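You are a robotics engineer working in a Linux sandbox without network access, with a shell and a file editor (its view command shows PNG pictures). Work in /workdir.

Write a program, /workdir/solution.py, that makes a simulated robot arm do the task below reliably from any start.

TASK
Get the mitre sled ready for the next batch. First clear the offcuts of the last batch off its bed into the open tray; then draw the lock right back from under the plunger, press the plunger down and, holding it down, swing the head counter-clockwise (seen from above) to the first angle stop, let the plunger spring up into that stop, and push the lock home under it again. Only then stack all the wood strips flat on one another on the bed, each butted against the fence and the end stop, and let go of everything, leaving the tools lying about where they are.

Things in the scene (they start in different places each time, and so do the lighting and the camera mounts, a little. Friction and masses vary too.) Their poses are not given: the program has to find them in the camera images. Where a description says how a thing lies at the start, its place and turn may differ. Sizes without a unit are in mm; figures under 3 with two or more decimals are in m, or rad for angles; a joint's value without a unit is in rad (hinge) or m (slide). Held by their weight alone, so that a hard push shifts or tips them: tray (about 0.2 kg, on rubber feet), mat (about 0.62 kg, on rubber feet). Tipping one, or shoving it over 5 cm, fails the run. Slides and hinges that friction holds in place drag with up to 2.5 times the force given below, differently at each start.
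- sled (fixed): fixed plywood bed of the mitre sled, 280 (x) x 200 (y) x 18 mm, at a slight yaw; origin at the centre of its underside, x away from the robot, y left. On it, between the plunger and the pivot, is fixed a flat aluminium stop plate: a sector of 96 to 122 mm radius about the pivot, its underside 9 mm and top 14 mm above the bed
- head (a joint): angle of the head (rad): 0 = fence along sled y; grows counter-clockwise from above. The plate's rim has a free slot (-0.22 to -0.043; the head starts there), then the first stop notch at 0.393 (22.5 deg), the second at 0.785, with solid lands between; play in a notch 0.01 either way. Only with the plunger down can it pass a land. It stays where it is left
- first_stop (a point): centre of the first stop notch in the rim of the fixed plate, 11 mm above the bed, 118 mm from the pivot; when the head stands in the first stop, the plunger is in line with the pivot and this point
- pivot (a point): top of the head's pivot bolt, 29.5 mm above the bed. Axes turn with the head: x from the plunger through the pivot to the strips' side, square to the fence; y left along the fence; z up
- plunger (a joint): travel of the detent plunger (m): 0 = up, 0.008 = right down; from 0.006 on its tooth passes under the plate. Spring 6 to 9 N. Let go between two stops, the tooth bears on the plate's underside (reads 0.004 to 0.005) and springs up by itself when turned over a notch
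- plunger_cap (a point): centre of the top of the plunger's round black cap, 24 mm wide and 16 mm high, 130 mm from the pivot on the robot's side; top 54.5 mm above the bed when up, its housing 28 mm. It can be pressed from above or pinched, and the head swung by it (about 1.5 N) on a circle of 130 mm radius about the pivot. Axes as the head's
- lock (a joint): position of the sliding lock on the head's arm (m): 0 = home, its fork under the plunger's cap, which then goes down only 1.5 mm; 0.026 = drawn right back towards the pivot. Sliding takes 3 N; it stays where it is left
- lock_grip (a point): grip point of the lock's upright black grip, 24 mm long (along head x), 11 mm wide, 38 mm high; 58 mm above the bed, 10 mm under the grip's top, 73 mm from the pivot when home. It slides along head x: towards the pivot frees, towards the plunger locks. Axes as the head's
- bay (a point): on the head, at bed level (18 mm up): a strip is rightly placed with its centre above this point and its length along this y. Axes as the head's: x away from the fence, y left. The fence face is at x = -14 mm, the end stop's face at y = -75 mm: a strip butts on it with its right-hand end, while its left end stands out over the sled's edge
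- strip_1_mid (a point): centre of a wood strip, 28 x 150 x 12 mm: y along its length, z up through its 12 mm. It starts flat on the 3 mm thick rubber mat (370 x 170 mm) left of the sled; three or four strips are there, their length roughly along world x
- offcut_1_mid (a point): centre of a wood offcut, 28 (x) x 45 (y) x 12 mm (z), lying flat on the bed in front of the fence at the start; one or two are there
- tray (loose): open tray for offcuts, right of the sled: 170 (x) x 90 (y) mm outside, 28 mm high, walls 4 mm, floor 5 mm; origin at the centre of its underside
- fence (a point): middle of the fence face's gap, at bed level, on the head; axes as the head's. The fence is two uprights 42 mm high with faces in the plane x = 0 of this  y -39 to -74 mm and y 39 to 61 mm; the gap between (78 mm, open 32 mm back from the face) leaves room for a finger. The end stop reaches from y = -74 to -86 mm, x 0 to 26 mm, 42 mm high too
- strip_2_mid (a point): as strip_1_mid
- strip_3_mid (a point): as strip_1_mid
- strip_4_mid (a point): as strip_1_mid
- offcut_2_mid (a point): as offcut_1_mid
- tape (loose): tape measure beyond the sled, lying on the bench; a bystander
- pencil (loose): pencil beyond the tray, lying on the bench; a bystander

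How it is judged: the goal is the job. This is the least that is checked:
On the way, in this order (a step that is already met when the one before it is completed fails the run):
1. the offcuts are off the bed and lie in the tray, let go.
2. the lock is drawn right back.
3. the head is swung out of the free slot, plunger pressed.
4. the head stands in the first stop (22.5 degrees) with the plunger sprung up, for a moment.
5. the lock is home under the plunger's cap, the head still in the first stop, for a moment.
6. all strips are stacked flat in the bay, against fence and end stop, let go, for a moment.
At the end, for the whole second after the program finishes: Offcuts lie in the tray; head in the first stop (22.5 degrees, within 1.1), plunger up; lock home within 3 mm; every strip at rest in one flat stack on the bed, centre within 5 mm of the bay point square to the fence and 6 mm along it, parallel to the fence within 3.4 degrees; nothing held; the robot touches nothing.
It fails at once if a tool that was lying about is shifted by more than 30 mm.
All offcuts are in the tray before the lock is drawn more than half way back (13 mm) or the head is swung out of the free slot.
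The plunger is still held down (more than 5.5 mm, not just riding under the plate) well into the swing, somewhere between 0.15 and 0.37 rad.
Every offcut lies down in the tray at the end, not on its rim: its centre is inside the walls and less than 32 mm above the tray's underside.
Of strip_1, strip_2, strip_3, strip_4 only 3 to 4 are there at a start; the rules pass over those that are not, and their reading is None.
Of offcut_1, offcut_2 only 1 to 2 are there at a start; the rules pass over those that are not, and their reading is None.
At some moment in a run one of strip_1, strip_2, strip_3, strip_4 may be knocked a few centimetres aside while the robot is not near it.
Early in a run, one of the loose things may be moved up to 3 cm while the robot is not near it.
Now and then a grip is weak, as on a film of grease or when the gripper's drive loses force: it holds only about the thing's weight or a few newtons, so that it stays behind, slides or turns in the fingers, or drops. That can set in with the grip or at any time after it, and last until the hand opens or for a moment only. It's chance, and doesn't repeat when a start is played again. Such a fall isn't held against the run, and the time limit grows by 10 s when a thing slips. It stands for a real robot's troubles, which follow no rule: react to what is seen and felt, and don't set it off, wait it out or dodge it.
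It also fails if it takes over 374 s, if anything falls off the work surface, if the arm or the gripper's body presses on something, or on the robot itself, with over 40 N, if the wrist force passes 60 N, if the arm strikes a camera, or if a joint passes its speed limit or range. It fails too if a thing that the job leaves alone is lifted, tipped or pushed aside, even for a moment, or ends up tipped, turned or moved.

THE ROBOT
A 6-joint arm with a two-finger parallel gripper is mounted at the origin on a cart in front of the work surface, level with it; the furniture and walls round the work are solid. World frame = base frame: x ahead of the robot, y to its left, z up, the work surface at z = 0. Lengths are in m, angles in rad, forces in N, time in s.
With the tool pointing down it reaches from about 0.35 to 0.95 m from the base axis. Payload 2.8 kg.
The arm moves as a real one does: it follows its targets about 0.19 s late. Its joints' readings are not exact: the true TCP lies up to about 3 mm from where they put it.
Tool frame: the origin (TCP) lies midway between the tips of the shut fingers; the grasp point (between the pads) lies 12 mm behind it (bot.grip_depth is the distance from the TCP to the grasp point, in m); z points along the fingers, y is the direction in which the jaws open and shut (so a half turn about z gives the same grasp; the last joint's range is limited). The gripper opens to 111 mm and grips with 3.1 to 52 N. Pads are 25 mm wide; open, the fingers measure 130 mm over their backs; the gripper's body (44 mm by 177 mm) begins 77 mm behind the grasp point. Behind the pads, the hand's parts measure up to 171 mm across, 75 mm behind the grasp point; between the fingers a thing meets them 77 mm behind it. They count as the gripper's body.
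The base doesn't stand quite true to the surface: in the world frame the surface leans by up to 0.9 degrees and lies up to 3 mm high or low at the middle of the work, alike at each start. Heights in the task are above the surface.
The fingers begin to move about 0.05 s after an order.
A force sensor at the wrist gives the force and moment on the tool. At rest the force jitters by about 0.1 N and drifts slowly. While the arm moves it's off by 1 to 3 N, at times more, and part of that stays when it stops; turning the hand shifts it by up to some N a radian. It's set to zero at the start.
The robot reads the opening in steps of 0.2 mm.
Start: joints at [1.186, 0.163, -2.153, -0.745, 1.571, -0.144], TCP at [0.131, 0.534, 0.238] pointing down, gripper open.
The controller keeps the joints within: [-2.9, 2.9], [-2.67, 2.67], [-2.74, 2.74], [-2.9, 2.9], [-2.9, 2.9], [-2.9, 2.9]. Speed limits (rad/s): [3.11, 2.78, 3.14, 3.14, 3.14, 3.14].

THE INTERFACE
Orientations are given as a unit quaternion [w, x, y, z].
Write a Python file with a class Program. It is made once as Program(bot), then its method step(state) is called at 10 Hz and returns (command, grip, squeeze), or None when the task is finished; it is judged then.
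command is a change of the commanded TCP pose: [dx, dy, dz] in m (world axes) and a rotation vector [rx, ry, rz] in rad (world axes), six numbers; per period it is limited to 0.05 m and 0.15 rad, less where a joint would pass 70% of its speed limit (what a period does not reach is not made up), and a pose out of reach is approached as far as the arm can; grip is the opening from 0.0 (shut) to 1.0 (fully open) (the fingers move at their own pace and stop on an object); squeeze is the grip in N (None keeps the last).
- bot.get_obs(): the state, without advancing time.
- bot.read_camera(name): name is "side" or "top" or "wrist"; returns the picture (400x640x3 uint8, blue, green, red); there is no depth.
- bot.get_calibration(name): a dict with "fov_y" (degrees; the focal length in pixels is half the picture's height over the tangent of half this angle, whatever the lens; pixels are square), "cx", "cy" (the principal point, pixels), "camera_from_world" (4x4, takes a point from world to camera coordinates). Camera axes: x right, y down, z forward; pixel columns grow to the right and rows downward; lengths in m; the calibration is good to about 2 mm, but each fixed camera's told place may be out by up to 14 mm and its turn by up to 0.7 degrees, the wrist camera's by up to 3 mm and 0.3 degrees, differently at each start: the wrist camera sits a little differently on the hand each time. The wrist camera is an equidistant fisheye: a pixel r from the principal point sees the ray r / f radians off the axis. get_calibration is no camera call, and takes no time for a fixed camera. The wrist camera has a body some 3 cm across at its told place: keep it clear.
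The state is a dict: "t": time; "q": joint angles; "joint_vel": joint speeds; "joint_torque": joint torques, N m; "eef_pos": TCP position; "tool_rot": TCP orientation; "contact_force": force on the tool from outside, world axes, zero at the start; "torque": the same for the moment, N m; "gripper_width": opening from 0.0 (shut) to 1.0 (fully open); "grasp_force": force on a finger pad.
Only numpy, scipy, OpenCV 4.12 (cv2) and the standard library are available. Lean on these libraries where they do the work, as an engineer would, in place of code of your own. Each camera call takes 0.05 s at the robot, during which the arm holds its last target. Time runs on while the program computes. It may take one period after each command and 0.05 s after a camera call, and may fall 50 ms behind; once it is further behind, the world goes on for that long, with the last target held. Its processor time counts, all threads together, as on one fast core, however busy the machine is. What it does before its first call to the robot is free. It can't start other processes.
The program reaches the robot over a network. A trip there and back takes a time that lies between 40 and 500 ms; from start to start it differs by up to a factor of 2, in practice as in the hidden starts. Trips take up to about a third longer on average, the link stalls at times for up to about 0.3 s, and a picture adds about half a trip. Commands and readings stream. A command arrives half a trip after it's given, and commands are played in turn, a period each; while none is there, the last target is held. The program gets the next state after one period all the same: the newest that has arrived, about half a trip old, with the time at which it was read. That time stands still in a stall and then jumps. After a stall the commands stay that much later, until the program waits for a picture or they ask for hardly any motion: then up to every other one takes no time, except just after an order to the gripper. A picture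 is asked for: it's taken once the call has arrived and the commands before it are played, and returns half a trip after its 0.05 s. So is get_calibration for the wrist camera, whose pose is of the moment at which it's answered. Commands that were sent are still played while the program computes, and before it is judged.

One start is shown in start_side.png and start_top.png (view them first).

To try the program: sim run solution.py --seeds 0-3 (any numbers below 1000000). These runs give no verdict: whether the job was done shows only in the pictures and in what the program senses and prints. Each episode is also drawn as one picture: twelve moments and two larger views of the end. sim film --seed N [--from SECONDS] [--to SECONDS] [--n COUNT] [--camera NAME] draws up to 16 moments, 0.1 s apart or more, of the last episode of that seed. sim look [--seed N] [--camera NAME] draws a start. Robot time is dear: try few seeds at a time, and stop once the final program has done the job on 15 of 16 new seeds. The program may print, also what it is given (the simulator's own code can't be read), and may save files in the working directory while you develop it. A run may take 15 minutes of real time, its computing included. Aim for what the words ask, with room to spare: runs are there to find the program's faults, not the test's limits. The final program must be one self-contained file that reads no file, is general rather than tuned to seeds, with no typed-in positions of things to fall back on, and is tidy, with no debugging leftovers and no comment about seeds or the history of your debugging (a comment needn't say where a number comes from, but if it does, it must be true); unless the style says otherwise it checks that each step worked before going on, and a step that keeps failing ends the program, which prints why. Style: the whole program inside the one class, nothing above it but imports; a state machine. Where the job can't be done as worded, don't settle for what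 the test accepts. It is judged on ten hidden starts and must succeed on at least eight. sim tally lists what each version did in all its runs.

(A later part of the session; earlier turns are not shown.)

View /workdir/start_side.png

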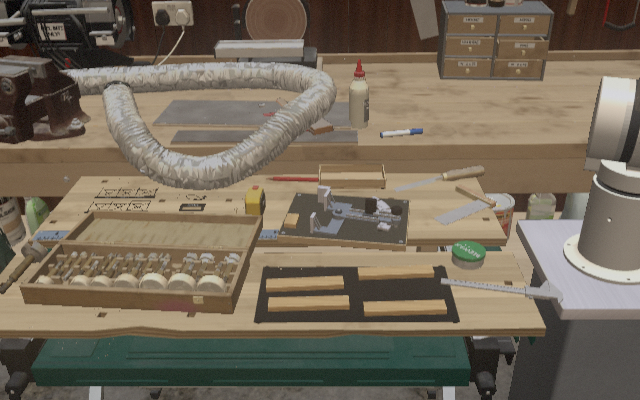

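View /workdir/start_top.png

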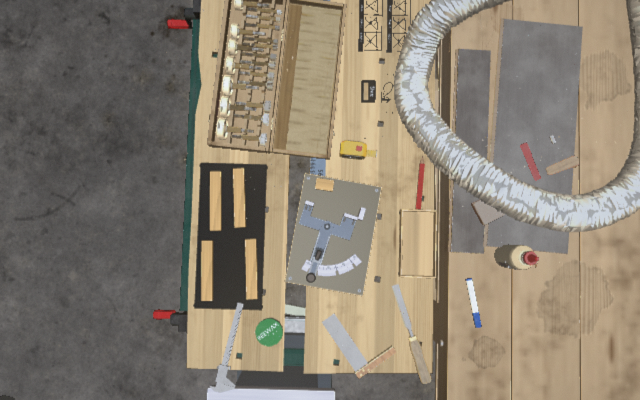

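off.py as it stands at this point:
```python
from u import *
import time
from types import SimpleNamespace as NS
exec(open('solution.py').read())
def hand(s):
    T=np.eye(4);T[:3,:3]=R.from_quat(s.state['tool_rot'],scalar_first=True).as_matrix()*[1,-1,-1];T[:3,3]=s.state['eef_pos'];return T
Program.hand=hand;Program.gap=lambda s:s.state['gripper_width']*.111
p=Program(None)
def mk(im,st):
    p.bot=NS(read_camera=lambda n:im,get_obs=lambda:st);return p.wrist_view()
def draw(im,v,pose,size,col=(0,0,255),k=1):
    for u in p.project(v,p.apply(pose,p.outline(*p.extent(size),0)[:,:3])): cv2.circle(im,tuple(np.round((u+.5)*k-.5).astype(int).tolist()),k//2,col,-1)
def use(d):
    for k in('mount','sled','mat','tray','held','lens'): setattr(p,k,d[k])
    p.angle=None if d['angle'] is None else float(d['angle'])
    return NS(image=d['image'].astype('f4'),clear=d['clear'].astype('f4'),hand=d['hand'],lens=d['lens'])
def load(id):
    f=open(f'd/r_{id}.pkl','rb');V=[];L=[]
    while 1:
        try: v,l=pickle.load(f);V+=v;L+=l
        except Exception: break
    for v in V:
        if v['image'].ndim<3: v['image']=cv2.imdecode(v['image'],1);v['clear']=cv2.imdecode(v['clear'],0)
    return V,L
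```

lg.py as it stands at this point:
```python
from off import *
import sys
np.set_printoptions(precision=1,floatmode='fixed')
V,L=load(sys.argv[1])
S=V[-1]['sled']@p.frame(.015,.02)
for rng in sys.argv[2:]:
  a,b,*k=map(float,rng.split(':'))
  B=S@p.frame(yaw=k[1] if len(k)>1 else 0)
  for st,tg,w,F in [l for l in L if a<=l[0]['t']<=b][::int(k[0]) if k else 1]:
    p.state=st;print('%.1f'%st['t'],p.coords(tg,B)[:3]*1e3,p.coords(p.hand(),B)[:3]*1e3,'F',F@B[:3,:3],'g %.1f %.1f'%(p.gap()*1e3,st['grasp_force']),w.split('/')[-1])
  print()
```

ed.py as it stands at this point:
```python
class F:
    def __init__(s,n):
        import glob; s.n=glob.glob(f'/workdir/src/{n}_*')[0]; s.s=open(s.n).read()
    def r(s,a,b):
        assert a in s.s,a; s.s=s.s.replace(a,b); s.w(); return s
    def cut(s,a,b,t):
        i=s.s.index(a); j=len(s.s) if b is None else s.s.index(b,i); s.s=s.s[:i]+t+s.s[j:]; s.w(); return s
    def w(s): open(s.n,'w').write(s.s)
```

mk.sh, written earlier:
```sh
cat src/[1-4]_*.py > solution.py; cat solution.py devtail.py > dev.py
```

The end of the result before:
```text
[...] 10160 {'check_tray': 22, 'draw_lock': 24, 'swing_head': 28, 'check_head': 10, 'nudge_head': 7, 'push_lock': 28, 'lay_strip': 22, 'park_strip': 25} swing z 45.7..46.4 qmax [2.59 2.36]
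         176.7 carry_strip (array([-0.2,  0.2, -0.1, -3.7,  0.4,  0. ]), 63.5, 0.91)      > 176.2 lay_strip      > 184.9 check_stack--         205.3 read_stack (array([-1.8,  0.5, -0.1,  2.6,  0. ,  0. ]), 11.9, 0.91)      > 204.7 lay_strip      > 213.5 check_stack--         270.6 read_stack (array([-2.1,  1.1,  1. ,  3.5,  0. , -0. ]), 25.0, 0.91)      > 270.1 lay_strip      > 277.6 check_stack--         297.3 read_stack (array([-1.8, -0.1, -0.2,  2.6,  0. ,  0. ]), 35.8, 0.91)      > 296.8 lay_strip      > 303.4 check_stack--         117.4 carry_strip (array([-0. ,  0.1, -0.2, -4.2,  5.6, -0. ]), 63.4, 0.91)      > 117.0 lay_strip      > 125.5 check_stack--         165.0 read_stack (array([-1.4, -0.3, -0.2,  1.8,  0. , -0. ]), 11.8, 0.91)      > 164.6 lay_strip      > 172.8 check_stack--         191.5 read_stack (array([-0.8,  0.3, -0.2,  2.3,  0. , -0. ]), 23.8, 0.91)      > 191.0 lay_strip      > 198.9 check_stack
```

```bash
cd /workdir && python3 - <<'E'
from off import *
for id in (29456,10160):
    V,L=load(id);last=-9
    for st,tg,w,F in L:
        if np.linalg.norm(F)>15 and w.split('/')[0] in('check_tray','park_strip','lay_strip','bin_offcut'):
            if st['t']-last>2: print(id,round(st['t'],1),w,F.round(1))
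            last=st['t']
E
python3 lg.py 29456 120:126:3:-1.178;python3 lg.py 10160 180:185.5:3:-1.178 251:255:2
```

```text
29456 29.1 check_tray/look_down/glide [-12.1   3.8  16.6]
29456 122.8 lay_strip/seat/creep [-9.5  9.3 12.6]
29456 170.0 lay_strip/seat/creep [-8.4  9.2 10.2]
29456 196.3 lay_strip/seat/creep [-8.9  7.8  9.8]
10160 35.5 check_tray/look_down/glide [-13.    4.2  17.4]
10160 183.4 lay_strip/seat/creep [-4.5  9.9 10.6]
10160 211.8 lay_strip/seat/creep [-3.8 10.6 11.8]
10160 253.4 park_strip/set_down/release/set_jaws [-10.   -0.7  12.7]
10160 277.0 lay_strip/release/set_jaws [-1.9 10.  12.9]
10160 303.0 lay_strip/release/set_jaws [-2.   4.5 14.8]
120.0 [-12.8  62.0   8.1] [-13.0  61.8  10.4] F [ 0.1 -0.1 -0.1] g 27.6 25.0 settle
120.4 [-12.8  62.0   8.1] [-12.8  62.0   9.0] F [ 0.2 -0.5 -0.2] g 27.6 25.0 settle
120.6 [-12.4  61.6   7.7] [-12.7  62.0   8.8] F [-0.0  0.0  0.1] g 27.6 25.0 creep
121.0 [-11.8  61.0   7.1] [-12.7  62.0   8.7] F [-0.3  0.5 -0.1] g 27.9 14.0 creep
121.2 [-11.2  60.4   6.5] [-12.6  62.1   8.6] F [ 0.1  0.3 -0.1] g 27.9 14.0 creep
121.6 [-10.6  59.8   5.9] [-12.9  62.1   7.7] F [-0.2  0.5  0.3] g 27.9 14.0 creep
121.9 [-10.0  59.2   5.3] [-11.5  60.9   7.1] F [-0.1  0.6  0.3] g 27.9 14.0 creep
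122.2 [-9.4 58.6  4.7] [-10.8  60.3   6.6] F [0.1 0.8 0.4] g 27.9 14.0 creep
122.5 [-9.0 58.0  4.1] [-10.4  59.8   6.0] F [-3.2  0.9  1.5] g 27.9 14.0 creep
122.8 [-9.0 57.4  3.9] [-10.3  59.8   5.7] F [-12.8  -3.7  12.6] g 27.9 14.0 creep
123.1 [-9.0 56.8  3.9] [-10.1  59.9   5.5] F [-18.4  -5.6  18.1] g 27.9 14.0 creep
123.4 [-9.0 56.6  3.9] [-10.0  60.0   5.5] F [-16.7  -5.3  14.4] g 27.9 14.0 creep
123.7 [-9.0 56.6  3.9] [-9.9 59.9  5.4] F [-16.9   0.4   7.3] g 27.9 14.0 creep
123.9 [-9.0 56.6  3.9] [-9.9 59.9  5.4] F [-17.1  -0.2   8.1] g 27.9 14.0 creep
124.3 [-9.0 56.6  3.9] [-9.9 59.9  5.5] F [-17.2  -0.3   7.8] g 27.9 14.0 creep
124.5 [-9.0 56.6  3.9] [-8.7 59.5  5.9] F [-0.1  0.2  0.6] g 27.9 4.9 creep
124.8 [-9.0 56.6  3.9] [-7.9 59.3  6.2] F [-0.5  6.6  0.3] g 27.9 4.4 set_jaws
125.1 [-9.0 56.6  3.9] [-7.3 58.6  6.2] F [0.2 0.2 0.2] g 37.4 0.0 set_jaws
125.5 [-9.0 56.6  8.4] [-8.5 57.5  5.3] F [0.0 0.2 0.5] g 41.8 0.0 glide
125.8 [-9.0 56.6 53.1] [-9.1 57.0  4.3] F [0.1 0.5 0.3] g 41.8 0.0 glide

180.1 [-12.2  61.6   7.7] [-12.8  62.2   8.8] F [ 0.2 -0.1  0.3] g 27.6 25.0 creep
180.4 [-11.6  61.0   7.1] [-12.8  62.2   8.8] F [ 0.0 -0.0  0.2] g 27.9 14.0 creep
180.6 [-11.0  60.4   6.5] [-12.6  62.4   9.0] F [ 0.4 -0.1  0.3] g 27.9 14.0 creep
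180.9 [-10.4  59.8   5.9] [-11.6  61.8   8.0] F [-0.0  0.3 -0.2] g 27.9 14.0 creep
181.2 [-10.0  59.2   5.3] [-11.0  61.9   7.9] F [-2.2  0.2  0.6] g 27.9 14.0 creep
181.5 [-10.0  58.6   4.7] [-11.0  62.0   7.5] F [-7.1 -0.6  1.4] g 27.9 14.0 creep
181.8 [-10.0  58.0   4.1] [-11.0  62.0   7.1] F [-7.8  0.6  1.8] g 27.9 14.0 creep
182.1 [-10.0  57.4   3.5] [-11.0  61.4   6.6] F [-8.4  1.3  1.5] g 27.9 14.0 creep
182.4 [-10.0  56.8   2.9] [-11.0  60.8   6.0] F [-8.5  1.4  1.6] g 27.9 14.0 creep
182.7 [-10.0  56.6   2.3] [-11.0  60.2   5.4] F [-8.1  1.1  1.5] g 27.9 14.0 creep
183.1 [-10.0  56.6   1.7] [-10.9  60.0   5.1] F [-9.3  1.7  4.3] g 27.9 14.0 creep
183.3 [-10.0  56.6   1.7] [-10.9  60.0   4.9] F [-10.0  -1.0   8.6] g 27.9 14.0 creep
183.6 [-10.0  56.6   1.7] [-10.9  60.0   4.7] F [-11.1  -2.8  11.8] g 27.9 14.0 creep
183.9 [-10.0  56.6   1.7] [-10.9  60.0   4.6] F [-12.4  -6.1  16.0] g 27.9 14.0 creep
184.3 [-10.0  56.6   1.7] [-10.9  60.0   4.7] F [-12.4  -6.3  16.0] g 27.9 14.0 set_jaws
184.5 [-10.0  56.6   1.7] [-10.9  60.1   4.7] F [-12.5  -6.0  15.9] g 27.9 14.0 set_jaws
184.8 [-10.0  56.6   1.7] [-9.7 57.7  2.8] F [-0.0  0.1  0.6] g 41.8 0.0 set_jaws
185.2 [-10.0  56.6  34.5] [-9.9 57.0  2.5] F [-0.4  0.3  0.7] g 41.8 0.0 glide
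185.4 [-10.0  56.6  80.4] [-9.9 56.9  2.4] F [-0.4  0.2  0.6] g 41.8 0.0 glide

251.1 [-85.9 278.3  -5.8] [-85.9 279.0  -4.7] F [-0.4  0.6 -0.2] g 27.6 25.0 settle
251.2 [-85.9 278.3  -5.8] [-85.9 279.0  -5.0] F [-0.4  1.0 -0.6] g 27.6 25.0 settle
251.5 [-85.9 278.3  -5.8] [-85.9 279.0  -5.2] F [-0.4  1.2 -0.2] g 27.6 25.0 settle
251.7 [-85.9 278.3  -6.2] [-85.9 279.0  -5.2] F [-0.5  0.9 -0.3] g 27.6 25.0 creep
251.9 [-85.9 278.3  -6.6] [-85.9 279.1  -5.1] F [-0.5  0.7 -0.3] g 27.6 25.0 creep
252.1 [-85.9 278.3  -7.0] [-86.0 279.0  -5.2] F [-0.7  0.8 -0.2] g 27.6 25.0 creep
252.3 [-85.9 278.3  -7.4] [-86.0 279.0  -5.4] F [-0.4  0.5 -0.6] g 27.6 25.0 creep
252.5 [-85.9 278.3  -7.8] [-86.2 279.0  -6.2] F [-0.9  0.7 -0.2] g 27.6 25.0 creep
252.6 [-85.9 278.3  -8.2] [-86.2 278.9  -6.4] F [-0.8  0.8 -0.3] g 27.6 25.0 creep
252.8 [-85.9 278.3  -8.6] [-85.5 279.1  -6.5] F [-0.7  0.7  0.0] g 27.6 25.0 creep
253.1 [-85.9 278.3  -9.0] [-85.7 279.1  -7.0] F [-0.8  0.7 -0.2] g 27.6 25.0 creep
253.3 [-85.9 278.3  -9.2] [-85.6 279.1  -7.3] F [-4.6 -0.6  5.6] g 27.6 25.0 set_jaws
253.4 [-85.9 278.3  -9.2] [-85.6 279.1  -7.4] F [-9.8 -2.7 12.6] g 27.6 25.0 set_jaws
253.7 [-85.9 278.3  -9.2] [-85.5 279.2  -7.5] F [-15.1  -4.5  20.2] g 27.6 25.0 set_jaws
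253.9 [-85.9 278.3  -9.2] [-86.0 279.0  -8.6] F [-1.2  0.6  0.2] g 40.9 0.0 set_jaws
254.1 [-85.9 278.3  -4.0] [-86.0 279.0  -8.7] F [-0.6  0.8  0.1] g 41.6 0.0 glide
254.3 [-85.9 278.3  27.9] [-86.0 279.0  -8.7] F [-1.1  0.5  0.2] g 41.6 0.0 glide
254.5 [-85.9 278.3  66.3] [-86.0 279.0  -8.7] F [-0.8  0.7  0.2] g 41.6 0.0 glide
254.6 [-85.9 278.3  85.0] [-86.1 278.8  -7.6] F [-1.3  1.4 -0.6] g 41.6 0.0 glide
254.8 [-85.7 276.0 103.3] [-82.0 279.9  22.0] F [-0.3  1.0  1.4] g 41.6 0.0 glide
```

```bash
cd /workdir && awk 'length>120{print FILENAME": "FNR": "length": "$0}' src/*.py; python3 - <<'E'
import re,ast
s=open('solution.py').read()
t=ast.parse(s); print([type(n).__name__ for n in t.body])
names=set(re.findall(r'def (\w+)',s))|set(re.findall(r'\b[A-Z][A-Z_]{2,}\b',s))|set(re.findall(r'self\.(\w+)',s))
print([n for n in names if len(re.findall(r'\b'+n+r'\b',s))<2])
for f in ast.walk(t):
    if isinstance(f,ast.FunctionDef):
        st={n.id for n in ast.walk(f) if isinstance(n,ast.Name) and isinstance(n.ctx,ast.Store)}|{a.arg for a in f.args.args}
        ld={n.id for n in ast.walk(f) if isinstance(n,ast.Name) and isinstance(n.ctx,ast.Load)}
        u=st-ld-{'_','self'}
        if u: print(f.name,u)
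E
grep -n -i 'seed\|debug\|todo' solution.py; grep -n '#' solution.py | cut -c1-160
```

```text
src/2_states.py: 252: 122:                 self.angle, self.lock, self.plunger = angle, self.lock_travel(view, head), self.plunger_travel(view, head)
src/2_states.py: 467: 121:         spots = [self.mat @ self.frame(x, y, self.THICKNESS + 0.002) for x in (0, 0.08, -0.06) for y in (0, -0.05, 0.03)]
src/2_states.py: 556: 126:             return piece.height > top - 0.007, room > self.FINGER_ROOM, min(room, 0.015) - 0.1 * abs(shift), -piece.pose[1, 3]
['ImportFrom', 'ImportFrom', 'Import', 'Import', 'ImportFrom', 'ImportFrom', 'ImportFrom', 'ClassDef']
['INTER_LINEAR', '__init__']
21:    # The sled
28:    # The head, in its own frame; a box is (x0, x1, y0, y1)
29:    UPRIGHTS = ((0.0373, 0.045, 0.0483, 0.070),         # fence, left
30:                (0.0373, 0.045, -0.065, -0.0305),       # fence, right
31:                (0.041, 0.071, -0.0775, -0.066))        # end stop
41:    # The loose things; heights are above the bed
44:    SAFE_LANE = (0.010, 0.020)  # a strip further left of the mat's middle is close to the bench's edge
47:    SEATED = (0.0035, 0.003, 0.005, 0.03)   # a stacked strip's greatest error along, across, up and in yaw
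49:    # The robot
53:    NEAR_REACH = 0.40       # nearer to the base than this, the elbow is at the end of its range
54:    PALM_ROW = 335          # the gripper's body fills the wrist picture from this row down
55:    TRAVEL_HEIGHT = 0.085   # of the fingertips above the bed: clears the lock
56:    CARRY_HEIGHT = 0.055    # a held piece clears the fence
57:    PRESS = 16.0            # N on the plunger while the head is swung
58:    FINGER_ROOM = 0.009     # the least gap beside a piece that a fingertip goes into
59:    BITE = 0.0085           # depth of the fingertips below the top of a gripped piece
61:    # Fitting: the least slope of an edge in grey levels a pixel, and spreads of x, y, z, yaw, pitch, roll
84:        self.piece, self.neighbours = None, []      # the piece being worked on, and those round it
85:        self.held = None                            # its frame in the hand's while it is gripped
86:        self.drops, self.lost_at = [], None         # where pieces left the fingers, and where to search next
87:        self.binned, self.stock = [], []            # the offcuts seen in the tray, the strips seen on the mat
88:        self.bare_bench = []                        # early pictures, with no stray wood in them
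91:        self.lock = self.plunger = None             # their travel; the lock's is None when a look is due
92:        self.tidy = True                            # whether the stack was in order when last seen
93:        self.doubted = None                         # the stack's count when a glance last called for a proper look
101:        # state: (how often it may be entered, where to go on after a drop or a blocked move)
158:    # ------------------------------------------------------------------ states: finding the work
237:    # ------------------------------------------------------------------ states: the offcuts
279:            # Off the sled the jaws must open along the tray, so that the wide hand stays clear of the furniture.
309:    # ------------------------------------------------------------------ states: the head
382:        # Keep up the pressure and yield along the arm; then make up what the fingers have fallen short.
425:    # ------------------------------------------------------------------ states: the strips
504:            # A strip that was out of place may have been counted as the top layer.
548:            # From there the top strip's far end can merge with the bright end stop: look from that end too.
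561:    # ------------------------------------------------------------------ handling the wood
603:            # On the dark mat any wood beside the piece is in the way, whether or not its outline was made out.
674:    # ------------------------------------------------------------------ sensing and moving
809:    # ------------------------------------------------------------------ geometry
872:    # ------------------------------------------------------------------ pictures
932:    # ------------------------------------------------------------------ fitting edge models
976:    # ------------------------------------------------------------------ seeing mat and sled
1044:    # ------------------------------------------------------------------ seeing the wood
```

```bash
cd /workdir && python3 - <<'E' && sh mk.sh && sim run solution.py --seeds 100-103 2>&1 | tee -a final.log
from ed import F
f=F(2)
f.r('''                self.angle, self.lock, self.plunger = angle, self.lock_travel(view, head), self.plunger_travel(view, head)
''','''                self.angle = angle
                self.lock, self.plunger = self.lock_travel(view, head), self.plunger_travel(view, head)
''')
f.r('''self.THICKNESS + 0.002) for x in (0, 0.08''','''self.THICKNESS + 0.002)
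                 for x in (0, 0.08''')
f.r('''            return piece.height > top - 0.007, room > self.FINGER_ROOM, min(room, 0.015) - 0.1 * abs(shift), -piece.pose[1, 3]
''','''            return (piece.height > top - 0.007, room > self.FINGER_ROOM,
                    min(room, 0.015) - 0.1 * abs(shift), -piece.pose[1, 3])
''')
E
```

```text
seed 100: ran (253.92 s, 6.21 s of it while the program computed)
  peaks (forces smoothed over 0.04 s; joint_speed as a share of its limit): {'wrist_N': 27.67, 'joint_speed': 0.4}
  printed:
    [ 97.8 s] head at -5.42 degrees, lock at 0.5 mm, plunger at -0.2 mm
    [106.5 s] head at -5.29 degrees, lock at 25.8 mm, plunger at -0.2 mm
    [121.5 s] head at 22.53 degrees, lock at 26.3 mm, plunger at 0.0 mm
    [129.8 s] head at 22.50 degrees, lock at -0.5 mm, plunger at -0.5 mm
    [156.2 s] 1 of 4 strips stacked
    [181.9 s] 2 of 4 strips stacked
    [227.2 s] 3 of 4 strips stacked
    [252.4 s] 4 of 4 strips stacked
    [252.4 s] done: 2 offcut(s) in the tray, head locked, 4 strips stacked
seed 101: ran (184.98 s, 4.15 s of it while the program computed)
  peaks (forces smoothed over 0.04 s; joint_speed as a share of its limit): {'wrist_N': 29.6, 'joint_speed': 0.42}
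  printed:
    [ 64.0 s] head at -8.52 degrees, lock at 1.0 mm, plunger at -1.0 mm
    [ 72.6 s] head at -8.52 degrees, lock at 25.8 mm, plunger at -0.7 mm
    [ 89.4 s] head at 22.33 degrees, lock at 26.0 mm, plunger at 4.5 mm
    [ 98.2 s] head at 22.62 degrees, lock at 25.8 mm, plunger at -0.2 mm
    [106.9 s] head at 22.53 degrees, lock at -0.2 mm, plunger at 0.8 mm
    [134.4 s] 1 of 3 strips stacked
    [159.7 s] 2 of 3 strips stacked
    [183.5 s] 3 of 3 strips stacked
    [183.5 s] done: 1 offcut(s) in the tray, head locked, 3 strips stacked
seed 102: ran (228.96 s, 5.73 s of it while the program computed)
  peaks (forces smoothed over 0.04 s; joint_speed as a share of its limit): {'wrist_N': 31.45, 'joint_speed': 0.42}
  printed:
    [ 91.3 s] head at -9.99 degrees, lock at -0.7 mm, plunger at 0.0 mm
    [ 99.8 s] head at -10.00 degrees, lock at 26.3 mm, plunger at -0.2 mm
    [116.7 s] head at 22.05 degrees, lock at 25.5 mm, plunger at 3.8 mm
    [126.0 s] head at 22.56 degrees, lock at 26.0 mm, plunger at -0.7 mm
    [134.3 s] head at 22.54 degrees, lock at -1.2 mm, plunger at -0.2 mm
    [146.2 s] pick_strip: The piece has left the fingers.
    [149.7 s] 0 of 3 strips stacked
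    [176.6 s] 1 of 3 strips stacked
    [201.7 s] 2 of 3 strips stacked
    [227.4 s] 3 of 3 strips stacked
    [227.4 s] done: 2 offcut(s) in the tray, head locked, 3 strips stacked
seed 103: ran (268.01 s, 6.69 s of it while the program computed)
  peaks (forces smoothed over 0.04 s; joint_speed as a share of its limit): {'wrist_N': 29.02, 'joint_speed': 0.42}
  printed:
    [ 62.7 s] head at -10.61 degrees, lock at 1.8 mm, plunger at 0.0 mm
    [ 71.4 s] head at -10.81 degrees, lock at 26.0 mm, plunger at 0.3 mm
    [ 87.2 s] head at 22.93 degrees, lock at 25.8 mm, plunger at 3.0 mm
    [ 96.0 s] head at 22.56 degrees, lock at 25.8 mm, plunger at -1.0 mm
    [104.9 s] head at 22.30 degrees, lock at -0.2 mm, plunger at -0.2 mm
    [132.0 s] 1 of 4 strips stacked
    [146.9 s] the stack seems out of order
    [158.1 s] 1 of 4 strips stacked
    [183.9 s] 2 of 4 strips stacked
    [186.3 s] a strip lies too close to another: pushing it out
    [242.2 s] 3 of 4 strips stacked
    [266.5 s] 4 of 4 strips stacked
    [266.5 s] done: 1 offcut(s) in the tray, head locked, 4 strips stacked
seed 100 drawn, picture: /workdir/pics/film_67_100.png
seed 101 drawn, picture: /workdir/pics/film_67_101.png
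seed 102 drawn, picture: /workdir/pics/film_67_102.png
seed 103 drawn, picture: /workdir/pics/film_67_103.png
4 run
```

View /workdir/pics/film_67_103.png

```bash
cd /workdir && python3 -c "
import cv2;print(cv2.imread('pics/film_67_103.png').shape)"; sim run solution.py --seeds 104-107 2>&1 | tee -a final.log | sed 's/(forces smoothed[^)]*)//'
```

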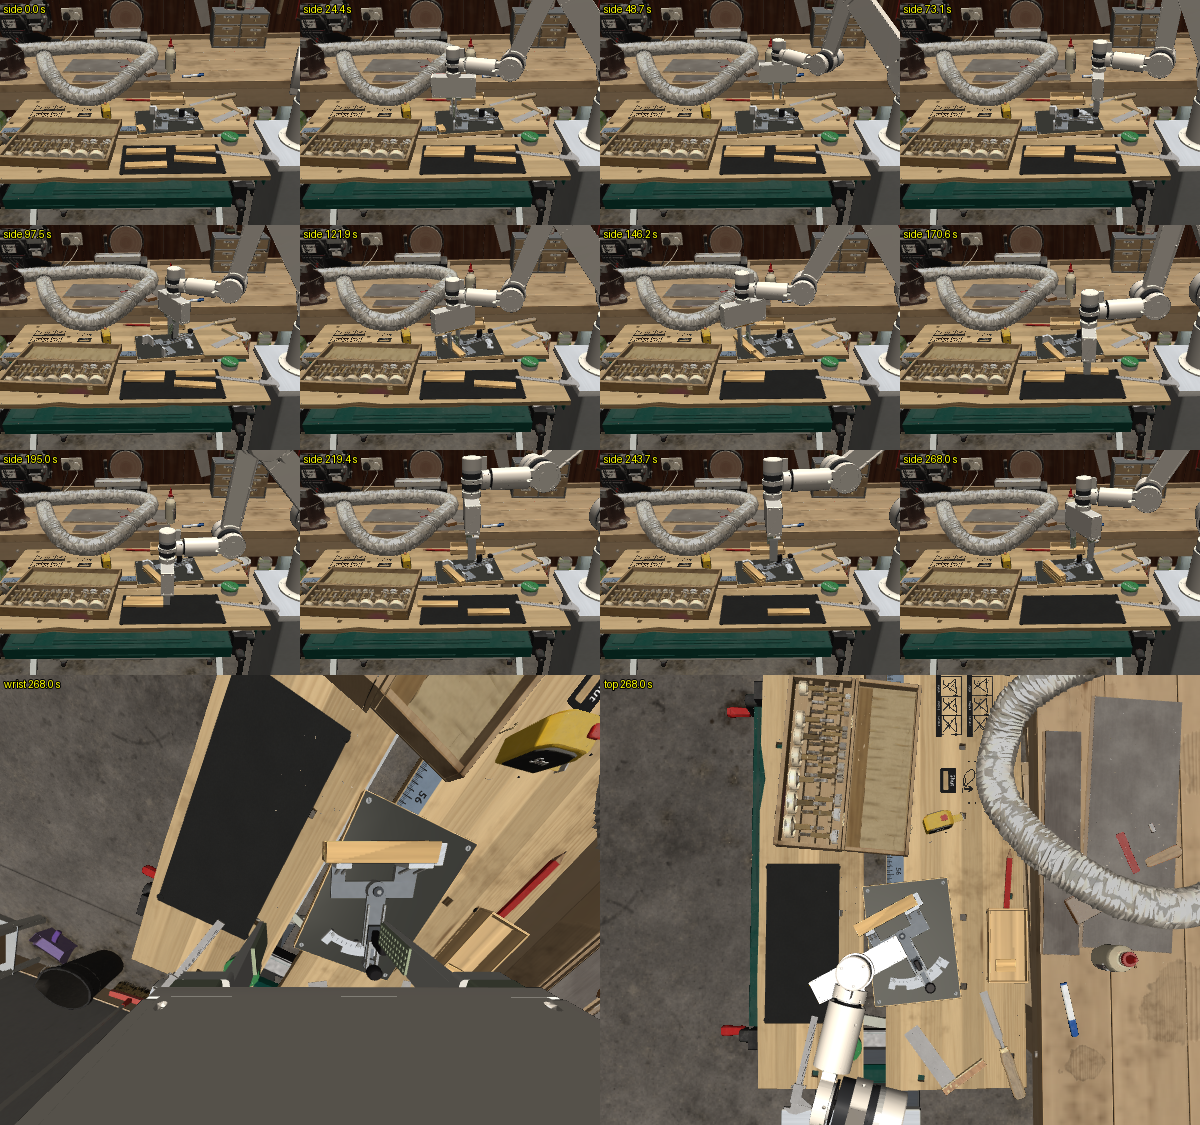

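```text
(1125, 1200, 3)
seed 104: ran (228.77 s, 5.25 s of it while the program computed)
  peaks : {'wrist_N': 29.91, 'joint_speed': 0.41}
  printed:
    [ 89.0 s] head at -9.48 degrees, lock at 0.5 mm, plunger at 0.3 mm
    [ 97.1 s] head at -9.42 degrees, lock at 25.8 mm, plunger at 0.0 mm
    [113.6 s] head at 22.17 degrees, lock at 25.5 mm, plunger at 4.0 mm
    [122.2 s] head at 22.66 degrees, lock at 26.3 mm, plunger at -0.7 mm
    [130.4 s] head at 22.60 degrees, lock at -0.2 mm, plunger at -0.2 mm
    [155.8 s] 1 of 4 strips stacked
    [179.4 s] 2 of 4 strips stacked
    [203.5 s] 3 of 4 strips stacked
    [227.3 s] 4 of 4 strips stacked
    [227.3 s] done: 2 offcut(s) in the tray, head locked, 4 strips stacked
seed 105: ran (244.57 s, 5.27 s of it while the program computed)
  peaks : {'wrist_N': 27.52, 'joint_speed': 0.41}
  printed:
    [ 94.9 s] head at -5.29 degrees, lock at 1.5 mm, plunger at 0.0 mm
    [103.5 s] head at -5.19 degrees, lock at 26.0 mm, plunger at 0.0 mm
    [119.0 s] head at 22.75 degrees, lock at 25.8 mm, plunger at 3.8 mm
    [127.5 s] head at 22.66 degrees, lock at 25.5 mm, plunger at -1.0 mm
    [136.4 s] head at 22.57 degrees, lock at -0.5 mm, plunger at -0.7 mm
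    [164.4 s] 1 of 4 strips stacked
    [191.2 s] 2 of 4 strips stacked
    [217.7 s] 3 of 4 strips stacked
    [243.0 s] 4 of 4 strips stacked
    [243.0 s] done: 2 offcut(s) in the tray, head locked, 4 strips stacked
seed 106: ran (209.34 s, 4.53 s of it while the program computed)
  peaks : {'wrist_N': 27.25, 'joint_speed': 0.41}
  printed:
    [ 64.6 s] head at -10.07 degrees, lock at 1.0 mm, plunger at -1.2 mm
    [ 72.7 s] head at -10.04 degrees, lock at 26.0 mm, plunger at 0.3 mm
    [ 89.2 s] head at 21.83 degrees, lock at 25.8 mm, plunger at 4.0 mm
    [ 98.5 s] head at 22.61 degrees, lock at 25.8 mm, plunger at -0.5 mm
    [106.8 s] head at 22.47 degrees, lock at -0.2 mm, plunger at 0.0 mm
    [133.8 s] 1 of 4 strips stacked
    [159.3 s] 2 of 4 strips stacked
    [184.3 s] 3 of 4 strips stacked
    [207.8 s] 4 of 4 strips stacked
    [207.8 s] done: 1 offcut(s) in the tray, head locked, 4 strips stacked
seed 107: ran (198.07 s, 5.07 s of it while the program computed)
  peaks : {'wrist_N': 29.96, 'joint_speed': 0.4}
  printed:
    [ 60.3 s] head at -9.76 degrees, lock at 0.0 mm, plunger at -0.5 mm
    [ 68.4 s] head at -9.74 degrees, lock at 25.8 mm, plunger at -0.7 mm
    [ 84.0 s] head at 22.69 degrees, lock at 25.8 mm, plunger at 4.5 mm
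    [ 91.9 s] head at 22.64 degrees, lock at 25.8 mm, plunger at 0.0 mm
    [ 99.9 s] head at 22.57 degrees, lock at -0.2 mm, plunger at 0.0 mm
    [126.5 s] 1 of 3 strips stacked
    [172.7 s] 2 of 3 strips stacked
    [196.5 s] 3 of 3 strips stacked
    [196.5 s] done: 1 offcut(s) in the tray, head locked, 3 strips stacked
seed 104 drawn, picture: /workdir/pics/film_71_104.png
seed 105 drawn, picture: /workdir/pics/film_71_105.png
seed 106 drawn, picture: /workdir/pics/film_71_106.png
seed 107 drawn, picture: /workdir/pics/film_71_107.png
4 run
```

```bash
cd /workdir && sim run solution.py --seeds 108-111 2>&1 | tee -a final.log | sed 's/(forces smoothed[^)]*)//'
```

```text
seed 108: ran (191.35 s, 4.4 s of it while the program computed)
  peaks : {'wrist_N': 28.2, 'joint_speed': 0.41}
  printed:
    [ 53.0 s] head at -10.14 degrees, lock at 0.0 mm, plunger at -1.0 mm
    [ 61.2 s] head at -10.20 degrees, lock at 26.3 mm, plunger at -1.0 mm
    [ 77.6 s] head at 22.10 degrees, lock at 26.0 mm, plunger at 4.3 mm
    [ 86.0 s] head at 22.58 degrees, lock at 26.0 mm, plunger at 0.3 mm
    [ 94.2 s] head at 22.46 degrees, lock at -0.2 mm, plunger at -1.2 mm
    [121.4 s] 1 of 3 strips stacked
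    [164.3 s] 2 of 3 strips stacked
    [189.9 s] 3 of 3 strips stacked
    [189.9 s] done: 1 offcut(s) in the tray, head locked, 3 strips stacked
seed 109: ran (239.53 s, 6.2 s of it while the program computed)
  peaks : {'wrist_N': 27.57, 'joint_speed': 0.41}
  printed:
    [ 90.6 s] head at -9.51 degrees, lock at 0.3 mm, plunger at -3.2 mm
    [ 99.1 s] head at -9.48 degrees, lock at 25.8 mm, plunger at 3.3 mm
    [115.7 s] head at 22.05 degrees, lock at 26.0 mm, plunger at 4.0 mm
    [124.6 s] head at 22.65 degrees, lock at 26.0 mm, plunger at 0.0 mm
    [133.3 s] head at 22.42 degrees, lock at -0.7 mm, plunger at 0.5 mm
    [160.6 s] 1 of 4 strips stacked
    [187.3 s] 2 of 4 strips stacked
    [212.8 s] 3 of 4 strips stacked
    [238.0 s] 4 of 4 strips stacked
    [238.0 s] done: 2 offcut(s) in the tray, head locked, 4 strips stacked
seed 110: ran (188.93 s, 4.42 s of it while the program computed)
  peaks : {'wrist_N': 25.61, 'joint_speed': 0.41}
  printed:
    [ 64.4 s] head at -4.39 degrees, lock at 0.8 mm, plunger at -0.7 mm
    [ 72.9 s] head at -4.47 degrees, lock at 25.8 mm, plunger at -0.7 mm
    [ 89.0 s] head at 22.33 degrees, lock at 25.8 mm, plunger at 4.0 mm
    [ 97.8 s] head at 22.49 degrees, lock at 25.5 mm, plunger at -0.5 mm
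    [106.6 s] head at 22.54 degrees, lock at -1.0 mm, plunger at 0.3 mm
    [134.5 s] 1 of 3 strips stacked
    [161.4 s] 2 of 3 strips stacked
    [187.4 s] 3 of 3 strips stacked
    [187.4 s] done: 1 offcut(s) in the tray, head locked, 3 strips stacked
seed 111: ran (252.45 s, 5.76 s of it while the program computed)
  peaks : {'wrist_N': 29.19, 'joint_speed': 0.4}
  printed:
    [ 69.1 s] head at -4.77 degrees, lock at 1.0 mm, plunger at -1.0 mm
    [ 78.1 s] head at -4.54 degrees, lock at 26.3 mm, plunger at -1.2 mm
    [ 93.6 s] head at 22.64 degrees, lock at 26.3 mm, plunger at -0.2 mm
    [102.9 s] head at 22.61 degrees, lock at -0.5 mm, plunger at -1.2 mm
    [131.5 s] 1 of 4 strips stacked
    [159.4 s] 2 of 4 strips stacked
    [162.0 s] a strip lies too close to another: pushing it out
    [224.5 s] 3 of 4 strips stacked
    [250.9 s] 4 of 4 strips stacked
    [250.9 s] done: 1 offcut(s) in the tray, head locked, 4 strips stacked
seed 108 drawn, picture: /workdir/pics/film_75_108.png
seed 109 drawn, picture: /workdir/pics/film_75_109.png
seed 110 drawn, picture: /workdir/pics/film_75_110.png
seed 111 drawn, picture: /workdir/pics/film_75_111.png
4 run
```

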